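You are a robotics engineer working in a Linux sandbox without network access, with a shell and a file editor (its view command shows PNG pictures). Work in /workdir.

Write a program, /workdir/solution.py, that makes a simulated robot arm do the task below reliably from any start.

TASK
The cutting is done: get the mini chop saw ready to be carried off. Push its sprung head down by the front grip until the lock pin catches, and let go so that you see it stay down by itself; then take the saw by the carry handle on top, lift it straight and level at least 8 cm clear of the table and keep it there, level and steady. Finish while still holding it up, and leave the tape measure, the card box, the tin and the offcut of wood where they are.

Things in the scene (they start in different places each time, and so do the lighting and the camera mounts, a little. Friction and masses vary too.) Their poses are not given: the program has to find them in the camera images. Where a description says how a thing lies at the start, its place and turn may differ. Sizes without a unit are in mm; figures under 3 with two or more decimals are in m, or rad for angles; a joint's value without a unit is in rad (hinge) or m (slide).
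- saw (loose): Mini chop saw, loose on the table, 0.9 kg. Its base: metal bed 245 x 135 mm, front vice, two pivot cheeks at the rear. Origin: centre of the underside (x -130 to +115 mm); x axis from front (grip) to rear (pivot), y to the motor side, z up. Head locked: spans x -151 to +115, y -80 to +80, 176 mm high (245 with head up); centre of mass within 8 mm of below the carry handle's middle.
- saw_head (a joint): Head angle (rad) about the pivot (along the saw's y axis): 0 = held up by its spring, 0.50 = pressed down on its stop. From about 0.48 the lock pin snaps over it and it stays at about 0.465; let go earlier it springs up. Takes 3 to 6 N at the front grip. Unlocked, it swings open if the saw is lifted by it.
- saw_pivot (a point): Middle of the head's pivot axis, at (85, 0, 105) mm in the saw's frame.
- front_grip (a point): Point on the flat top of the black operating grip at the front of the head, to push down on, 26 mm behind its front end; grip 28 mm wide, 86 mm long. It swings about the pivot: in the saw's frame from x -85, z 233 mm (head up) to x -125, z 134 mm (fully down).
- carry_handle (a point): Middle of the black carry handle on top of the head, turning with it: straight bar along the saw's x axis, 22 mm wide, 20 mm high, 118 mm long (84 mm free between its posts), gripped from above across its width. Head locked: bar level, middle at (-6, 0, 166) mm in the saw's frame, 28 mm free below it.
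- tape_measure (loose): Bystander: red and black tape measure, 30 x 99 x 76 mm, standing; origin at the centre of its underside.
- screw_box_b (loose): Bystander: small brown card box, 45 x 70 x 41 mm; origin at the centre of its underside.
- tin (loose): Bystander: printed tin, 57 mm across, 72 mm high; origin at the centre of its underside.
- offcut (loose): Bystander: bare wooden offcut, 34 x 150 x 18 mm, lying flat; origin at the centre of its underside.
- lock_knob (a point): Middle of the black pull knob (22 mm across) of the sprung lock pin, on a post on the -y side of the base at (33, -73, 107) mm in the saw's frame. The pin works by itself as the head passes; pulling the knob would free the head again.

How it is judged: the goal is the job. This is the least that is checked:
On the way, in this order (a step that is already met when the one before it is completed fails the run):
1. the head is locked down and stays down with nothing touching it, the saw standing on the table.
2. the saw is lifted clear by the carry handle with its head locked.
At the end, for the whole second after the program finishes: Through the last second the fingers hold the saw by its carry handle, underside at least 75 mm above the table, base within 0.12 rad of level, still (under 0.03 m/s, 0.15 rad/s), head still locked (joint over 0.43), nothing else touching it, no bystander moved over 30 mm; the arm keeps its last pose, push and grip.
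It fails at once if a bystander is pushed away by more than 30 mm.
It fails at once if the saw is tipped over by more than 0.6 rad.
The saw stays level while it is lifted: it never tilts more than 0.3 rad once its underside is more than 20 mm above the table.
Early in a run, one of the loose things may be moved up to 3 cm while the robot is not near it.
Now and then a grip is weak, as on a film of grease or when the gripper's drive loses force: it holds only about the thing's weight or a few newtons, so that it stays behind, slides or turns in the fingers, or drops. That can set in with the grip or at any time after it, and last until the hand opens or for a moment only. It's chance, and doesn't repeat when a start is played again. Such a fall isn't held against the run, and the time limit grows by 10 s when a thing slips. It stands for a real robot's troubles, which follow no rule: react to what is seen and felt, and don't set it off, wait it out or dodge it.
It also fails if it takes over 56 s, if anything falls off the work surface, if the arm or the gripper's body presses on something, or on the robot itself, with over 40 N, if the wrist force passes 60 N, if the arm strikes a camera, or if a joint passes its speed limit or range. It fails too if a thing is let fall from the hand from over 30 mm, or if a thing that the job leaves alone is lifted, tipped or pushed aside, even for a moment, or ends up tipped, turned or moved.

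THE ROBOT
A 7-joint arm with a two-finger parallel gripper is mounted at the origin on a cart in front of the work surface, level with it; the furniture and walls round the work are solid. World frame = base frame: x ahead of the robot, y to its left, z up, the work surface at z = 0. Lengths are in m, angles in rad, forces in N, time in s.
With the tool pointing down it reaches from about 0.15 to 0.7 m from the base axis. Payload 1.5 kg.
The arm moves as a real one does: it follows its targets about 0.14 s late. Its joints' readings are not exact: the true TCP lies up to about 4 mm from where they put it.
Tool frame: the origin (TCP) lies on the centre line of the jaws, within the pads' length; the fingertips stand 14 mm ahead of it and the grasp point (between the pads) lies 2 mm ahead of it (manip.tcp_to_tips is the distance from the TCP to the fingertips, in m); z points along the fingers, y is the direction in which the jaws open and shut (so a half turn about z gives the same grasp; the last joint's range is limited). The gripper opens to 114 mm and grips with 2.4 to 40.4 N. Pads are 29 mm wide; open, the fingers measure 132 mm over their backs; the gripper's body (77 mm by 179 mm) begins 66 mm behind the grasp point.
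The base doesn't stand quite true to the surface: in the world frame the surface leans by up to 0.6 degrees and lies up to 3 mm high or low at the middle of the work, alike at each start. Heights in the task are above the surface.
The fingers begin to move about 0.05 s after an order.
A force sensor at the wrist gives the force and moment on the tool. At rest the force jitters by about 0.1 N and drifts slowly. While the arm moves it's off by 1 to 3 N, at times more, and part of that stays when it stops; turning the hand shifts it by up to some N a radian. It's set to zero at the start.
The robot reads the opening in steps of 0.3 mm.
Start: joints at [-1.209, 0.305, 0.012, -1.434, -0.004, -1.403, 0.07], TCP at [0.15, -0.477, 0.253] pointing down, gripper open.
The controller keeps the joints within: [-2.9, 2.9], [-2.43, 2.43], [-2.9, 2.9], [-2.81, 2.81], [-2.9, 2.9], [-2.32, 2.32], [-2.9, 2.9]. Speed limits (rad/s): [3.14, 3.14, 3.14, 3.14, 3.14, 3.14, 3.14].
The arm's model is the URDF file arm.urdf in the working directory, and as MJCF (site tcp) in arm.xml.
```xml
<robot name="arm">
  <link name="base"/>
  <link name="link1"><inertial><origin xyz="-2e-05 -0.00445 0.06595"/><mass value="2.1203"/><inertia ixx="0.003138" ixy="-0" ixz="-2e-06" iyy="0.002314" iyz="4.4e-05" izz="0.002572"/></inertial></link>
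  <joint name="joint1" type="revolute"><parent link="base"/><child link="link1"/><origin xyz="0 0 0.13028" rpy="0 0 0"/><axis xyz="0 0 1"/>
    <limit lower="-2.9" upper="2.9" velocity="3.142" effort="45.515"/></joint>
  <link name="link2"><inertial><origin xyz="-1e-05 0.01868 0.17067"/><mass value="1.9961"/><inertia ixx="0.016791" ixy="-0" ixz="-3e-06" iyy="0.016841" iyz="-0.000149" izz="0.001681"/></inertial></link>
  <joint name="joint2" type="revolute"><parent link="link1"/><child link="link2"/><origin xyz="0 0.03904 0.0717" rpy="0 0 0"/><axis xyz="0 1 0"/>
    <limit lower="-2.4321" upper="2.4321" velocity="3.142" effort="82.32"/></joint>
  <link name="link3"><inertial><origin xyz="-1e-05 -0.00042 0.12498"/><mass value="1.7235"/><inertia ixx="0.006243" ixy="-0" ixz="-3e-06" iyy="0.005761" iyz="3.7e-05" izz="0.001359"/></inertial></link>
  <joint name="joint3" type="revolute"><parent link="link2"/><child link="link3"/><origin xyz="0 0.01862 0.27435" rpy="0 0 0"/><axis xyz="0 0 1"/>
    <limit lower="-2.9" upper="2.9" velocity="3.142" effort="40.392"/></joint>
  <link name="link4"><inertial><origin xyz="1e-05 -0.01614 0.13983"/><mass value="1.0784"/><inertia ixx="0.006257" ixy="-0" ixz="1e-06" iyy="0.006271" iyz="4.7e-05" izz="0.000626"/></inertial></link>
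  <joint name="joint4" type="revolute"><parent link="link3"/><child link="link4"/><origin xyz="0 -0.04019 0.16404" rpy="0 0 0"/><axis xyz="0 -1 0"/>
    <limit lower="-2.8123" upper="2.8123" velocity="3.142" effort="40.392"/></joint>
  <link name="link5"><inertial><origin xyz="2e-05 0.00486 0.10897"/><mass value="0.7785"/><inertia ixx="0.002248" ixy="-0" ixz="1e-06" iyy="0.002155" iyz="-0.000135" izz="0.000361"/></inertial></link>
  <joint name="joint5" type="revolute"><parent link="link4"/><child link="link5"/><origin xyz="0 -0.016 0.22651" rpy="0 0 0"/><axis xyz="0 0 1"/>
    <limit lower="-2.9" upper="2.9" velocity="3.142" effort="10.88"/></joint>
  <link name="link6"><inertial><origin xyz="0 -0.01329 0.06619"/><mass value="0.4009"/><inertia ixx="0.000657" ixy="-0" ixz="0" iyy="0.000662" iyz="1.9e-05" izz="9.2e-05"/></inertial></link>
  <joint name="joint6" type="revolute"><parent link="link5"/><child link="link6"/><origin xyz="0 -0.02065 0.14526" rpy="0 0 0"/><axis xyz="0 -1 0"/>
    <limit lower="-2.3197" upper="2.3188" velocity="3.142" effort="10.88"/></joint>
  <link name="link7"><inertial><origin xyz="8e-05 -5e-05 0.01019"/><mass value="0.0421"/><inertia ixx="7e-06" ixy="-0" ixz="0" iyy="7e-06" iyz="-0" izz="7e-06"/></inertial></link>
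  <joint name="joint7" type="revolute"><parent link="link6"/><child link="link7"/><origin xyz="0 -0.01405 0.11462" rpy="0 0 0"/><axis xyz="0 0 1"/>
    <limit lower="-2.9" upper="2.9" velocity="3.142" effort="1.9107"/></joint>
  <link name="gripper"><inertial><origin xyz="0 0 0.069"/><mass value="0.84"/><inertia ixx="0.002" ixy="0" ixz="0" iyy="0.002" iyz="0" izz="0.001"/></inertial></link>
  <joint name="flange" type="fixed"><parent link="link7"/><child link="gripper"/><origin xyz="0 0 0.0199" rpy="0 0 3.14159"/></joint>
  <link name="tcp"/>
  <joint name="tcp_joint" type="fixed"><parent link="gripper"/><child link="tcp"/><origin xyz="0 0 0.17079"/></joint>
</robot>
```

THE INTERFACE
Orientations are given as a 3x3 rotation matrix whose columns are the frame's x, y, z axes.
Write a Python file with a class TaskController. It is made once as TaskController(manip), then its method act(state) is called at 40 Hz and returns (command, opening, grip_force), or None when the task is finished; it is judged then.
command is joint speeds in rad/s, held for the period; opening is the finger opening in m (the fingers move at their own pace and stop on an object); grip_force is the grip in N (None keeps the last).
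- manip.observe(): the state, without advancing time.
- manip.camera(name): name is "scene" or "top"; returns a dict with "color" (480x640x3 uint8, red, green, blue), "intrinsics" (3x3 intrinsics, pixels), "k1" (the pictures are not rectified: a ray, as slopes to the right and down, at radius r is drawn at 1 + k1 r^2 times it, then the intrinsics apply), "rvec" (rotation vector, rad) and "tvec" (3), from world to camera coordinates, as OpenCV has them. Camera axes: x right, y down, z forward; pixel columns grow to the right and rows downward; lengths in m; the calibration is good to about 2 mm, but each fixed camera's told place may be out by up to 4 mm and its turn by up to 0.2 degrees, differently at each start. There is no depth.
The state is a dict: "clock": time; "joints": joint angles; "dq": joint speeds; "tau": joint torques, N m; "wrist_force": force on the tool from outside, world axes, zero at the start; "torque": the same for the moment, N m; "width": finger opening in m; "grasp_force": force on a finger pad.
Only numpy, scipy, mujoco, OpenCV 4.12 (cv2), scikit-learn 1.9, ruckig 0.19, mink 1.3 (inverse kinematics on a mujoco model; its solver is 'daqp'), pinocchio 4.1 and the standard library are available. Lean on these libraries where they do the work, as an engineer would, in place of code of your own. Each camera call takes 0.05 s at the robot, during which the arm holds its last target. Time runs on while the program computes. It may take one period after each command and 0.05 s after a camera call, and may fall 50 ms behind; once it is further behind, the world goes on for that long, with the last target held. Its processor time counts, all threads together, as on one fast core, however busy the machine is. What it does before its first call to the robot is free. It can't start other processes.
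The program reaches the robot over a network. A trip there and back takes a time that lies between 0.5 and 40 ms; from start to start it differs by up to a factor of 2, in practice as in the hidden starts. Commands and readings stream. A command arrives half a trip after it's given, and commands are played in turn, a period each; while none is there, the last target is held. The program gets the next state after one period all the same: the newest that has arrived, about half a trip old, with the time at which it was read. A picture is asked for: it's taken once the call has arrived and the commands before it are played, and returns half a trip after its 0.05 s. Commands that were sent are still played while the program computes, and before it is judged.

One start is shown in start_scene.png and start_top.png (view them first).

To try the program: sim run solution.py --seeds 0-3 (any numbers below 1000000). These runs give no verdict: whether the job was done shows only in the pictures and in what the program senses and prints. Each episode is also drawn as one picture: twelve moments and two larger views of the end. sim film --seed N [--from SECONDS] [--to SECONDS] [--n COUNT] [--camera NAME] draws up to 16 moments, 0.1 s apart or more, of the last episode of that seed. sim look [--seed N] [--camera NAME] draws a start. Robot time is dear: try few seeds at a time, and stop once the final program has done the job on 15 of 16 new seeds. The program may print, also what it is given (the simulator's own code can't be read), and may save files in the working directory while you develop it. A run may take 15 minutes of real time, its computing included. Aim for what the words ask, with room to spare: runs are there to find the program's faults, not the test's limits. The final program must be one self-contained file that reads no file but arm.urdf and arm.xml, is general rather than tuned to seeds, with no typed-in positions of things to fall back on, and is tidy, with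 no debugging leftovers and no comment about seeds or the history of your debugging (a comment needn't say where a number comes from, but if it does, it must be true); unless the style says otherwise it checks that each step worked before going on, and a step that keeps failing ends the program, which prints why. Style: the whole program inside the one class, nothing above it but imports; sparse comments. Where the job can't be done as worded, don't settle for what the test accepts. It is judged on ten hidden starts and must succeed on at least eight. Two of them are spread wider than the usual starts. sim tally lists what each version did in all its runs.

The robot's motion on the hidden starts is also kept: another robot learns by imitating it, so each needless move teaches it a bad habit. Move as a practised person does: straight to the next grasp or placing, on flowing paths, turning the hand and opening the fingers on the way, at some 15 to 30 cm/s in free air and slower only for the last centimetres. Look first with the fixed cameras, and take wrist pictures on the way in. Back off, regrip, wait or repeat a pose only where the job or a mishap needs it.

View /workdir/start_scene.png

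View /workdir/start_top.png

```bash
cd /workdir; ls -la; cat arm.xml; sim --help; nproc; python -V
```

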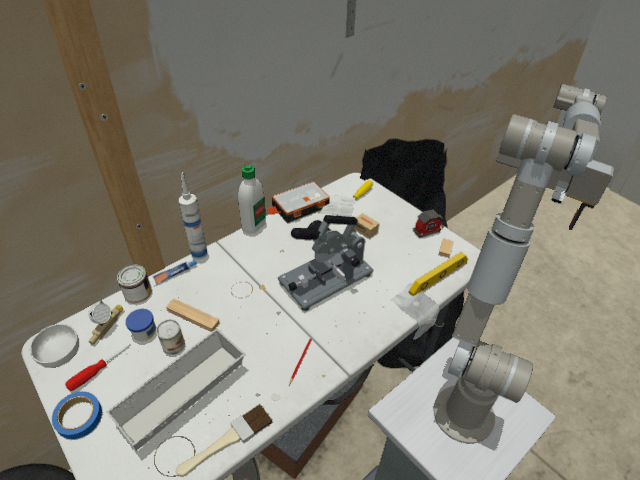

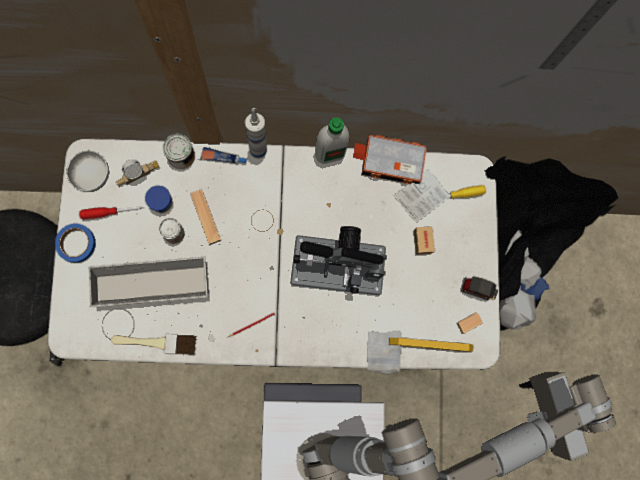

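```text
total 904
drwxr-xr-x  3 agent agent   4096 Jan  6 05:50 .
drwxr-xr-x 23 root  root    4096 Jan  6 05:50 ..
-rw-r--r--  1 agent agent   3461 Jan  1  1970 arm.urdf
-rw-r--r--  1 agent agent   2403 Jan  1  1970 arm.xml
drwxr-xr-x  2 agent agent   4096 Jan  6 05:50 pics
-rw-r--r--  1 agent agent 473188 Jan  1  1970 start_scene.png
-rw-r--r--  1 agent agent 428936 Jan  1  1970 start_top.png
<mujoco model="arm">
  <compiler angle="radian" eulerseq="XYZ"/>
  <worldbody>
    <body name="link1" pos="0 0 0.13028" euler="0 0 0">
      <joint name="joint1" axis="0 0 1" range="-2.9 2.9" armature="0.22"/>
      <inertial pos="-2e-05 -0.00445 0.06595" mass="2.1203" fullinertia="0.003138 0.002314 0.002572 -0 -2e-06 4.4e-05"/>
      <body name="link2" pos="0 0.03904 0.0717" euler="0 0 0">
        <joint name="joint2" axis="0 1 0" range="-2.4321 2.4321" armature="0.391"/>
        <inertial pos="-1e-05 0.01868 0.17067" mass="1.9961" fullinertia="0.016791 0.016841 0.001681 -0 -3e-06 -0.000149"/>
        <body name="link3" pos="0 0.01862 0.27435" euler="0 0 0">
          <joint name="joint3" axis="0 0 1" range="-2.9 2.9" armature="0.102"/>
          <inertial pos="-1e-05 -0.00042 0.12498" mass="1.7235" fullinertia="0.006243 0.005761 0.001359 -0 -3e-06 3.7e-05"/>
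          <body name="link4" pos="0 -0.04019 0.16404" euler="0 0 0">
            <joint name="joint4" axis="0 -1 0" range="-2.8123 2.8123" armature="0.101"/>
            <inertial pos="1e-05 -0.01614 0.13983" mass="1.0784" fullinertia="0.006257 0.006271 0.000626 -0 1e-06 4.7e-05"/>
            <body name="link5" pos="0 -0.016 0.22651" euler="0 0 0">
              <joint name="joint5" axis="0 0 1" range="-2.9 2.9" armature="0.0219"/>
              <inertial pos="2e-05 0.00486 0.10897" mass="0.7785" fullinertia="0.002248 0.002155 0.000361 -0 1e-06 -0.000135"/>
              <body name="link6" pos="0 -0.02065 0.14526" euler="0 0 0">
                <joint name="joint6" axis="0 -1 0" range="-2.3197 2.3188" armature="0.0215"/>
                <inertial pos="0 -0.01329 0.06619" mass="0.4009" fullinertia="0.000657 0.000662 9.2e-05 -0 0 1.9e-05"/>
                <body name="link7" pos="0 -0.01405 0.11462" euler="0 0 0">
                  <joint name="joint7" axis="0 0 1" range="-2.9 2.9" armature="0.00223"/>
                  <inertial pos="8e-05 -5e-05 0.01019" mass="0.0421" fullinertia="7e-06 7e-06 7e-06 -0 0 -0"/>
                  <body name="gripper" pos="0 0 0.0199" euler="0 0 3.14159">
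                    <inertial pos="0 0 0.069" mass="0.84" diaginertia="0.002 0.002 0.001"/>
                    <site name="tcp" pos="0 0 0.17079"/>
                  </body>
                </body>
              </body>
            </body>
          </body>
        </body>
      </body>
    </body>
  </worldbody>
</mujoco>usage: sim [-h] {run,look,film,tally} ...

positional arguments:
  {run,look,film,tally}

options:
  -h, --help            show this help message and exit
4
Python 3.13.15
```

```bash
cd /workdir; for c in run look film tally; do sim $c --help; done; for s in 0 1 2; do sim look --seed $s; done; ls pics; python -c "import matplotlib, PIL" ; pip list 2>/dev/null
```

```bash
cd /workdir; python -c "
import cv2
a=cv2.imread('start_top.png')[200:320,270:410];b=cv2.imread('start_scene.png')[195:315,255:395]
import numpy as np
cv2.imwrite('/tmp/z.png',cv2.resize(np.hstack([a,b]),None,fx=6,fy=6,interpolation=cv2.INTER_CUBIC))"
```

View /tmp/z.png

```text
usage: sim run [-h] [--seeds SEEDS] [--film] program

positional arguments:
  program

options:
  -h, --help     show this help message and exit
  --seeds SEEDS
  --film
usage: sim look [-h] [--seed SEED] [--camera CAMERA]

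options:
  -h, --help       show this help message and exit
  --seed SEED
  --camera CAMERA
usage: sim film [-h] [--seed SEED] [--from START] [--to STOP] [--n N]
                [--camera CAMERA]

options:
  -h, --help       show this help message and exit
  --seed SEED
  --from START
  --to STOP
  --n N
  --camera CAMERA
usage: sim tally [-h] [program]

positional arguments:
  program

options:
  -h, --help  show this help message and exit
picture: /workdir/pics/look_1.png
picture: /workdir/pics/look_2.png
picture: /workdir/pics/look_3.png
look_1.png
look_2.png
look_3.png
Traceback (most recent call last):
  File "<string>", line 1, in <module>
    import matplotlib, PIL
ModuleNotFoundError: No module named 'matplotlib'
```

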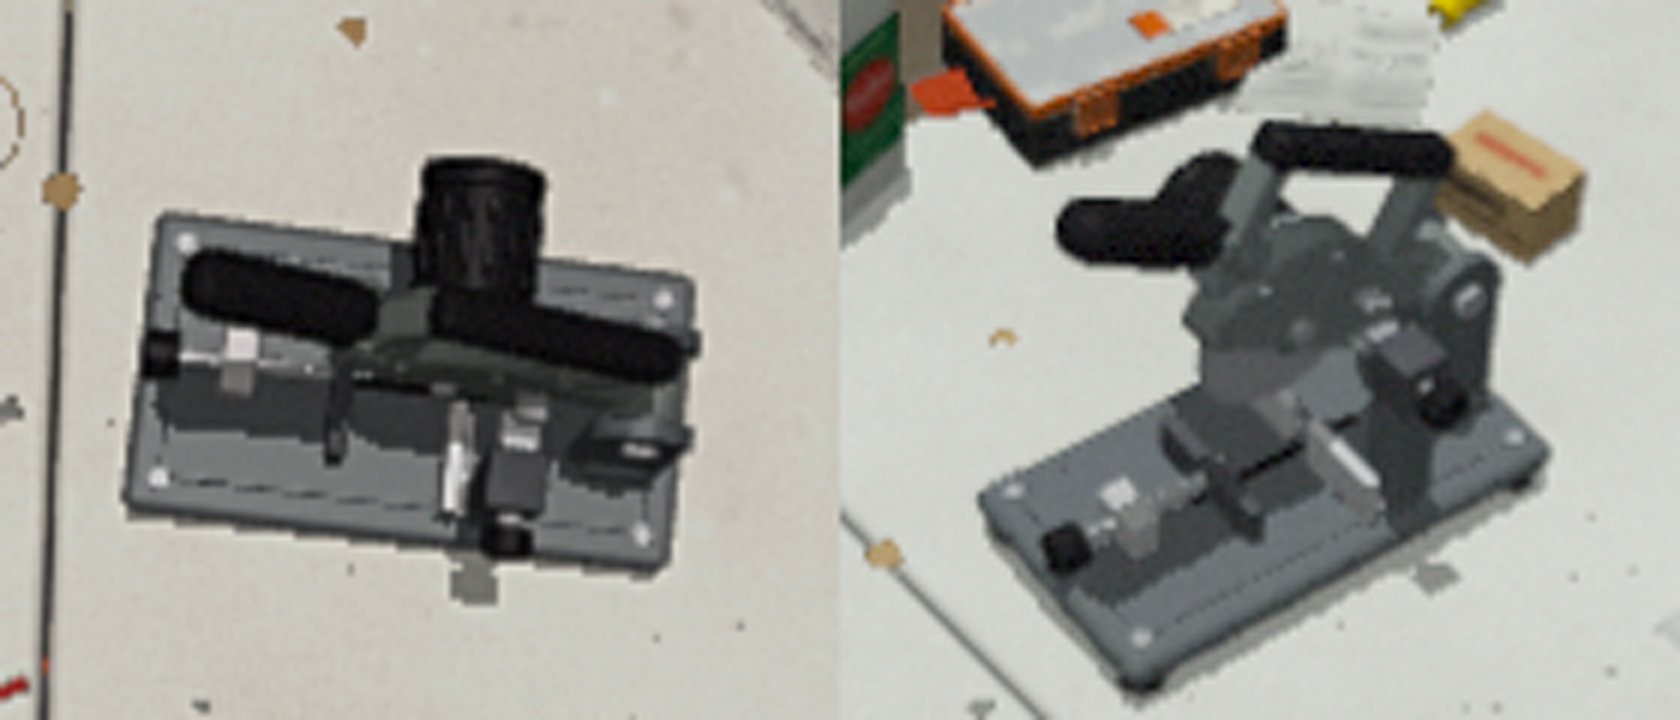

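View /workdir/pics/look_1.png

View /workdir/pics/look_2.png

View /workdir/pics/look_3.png

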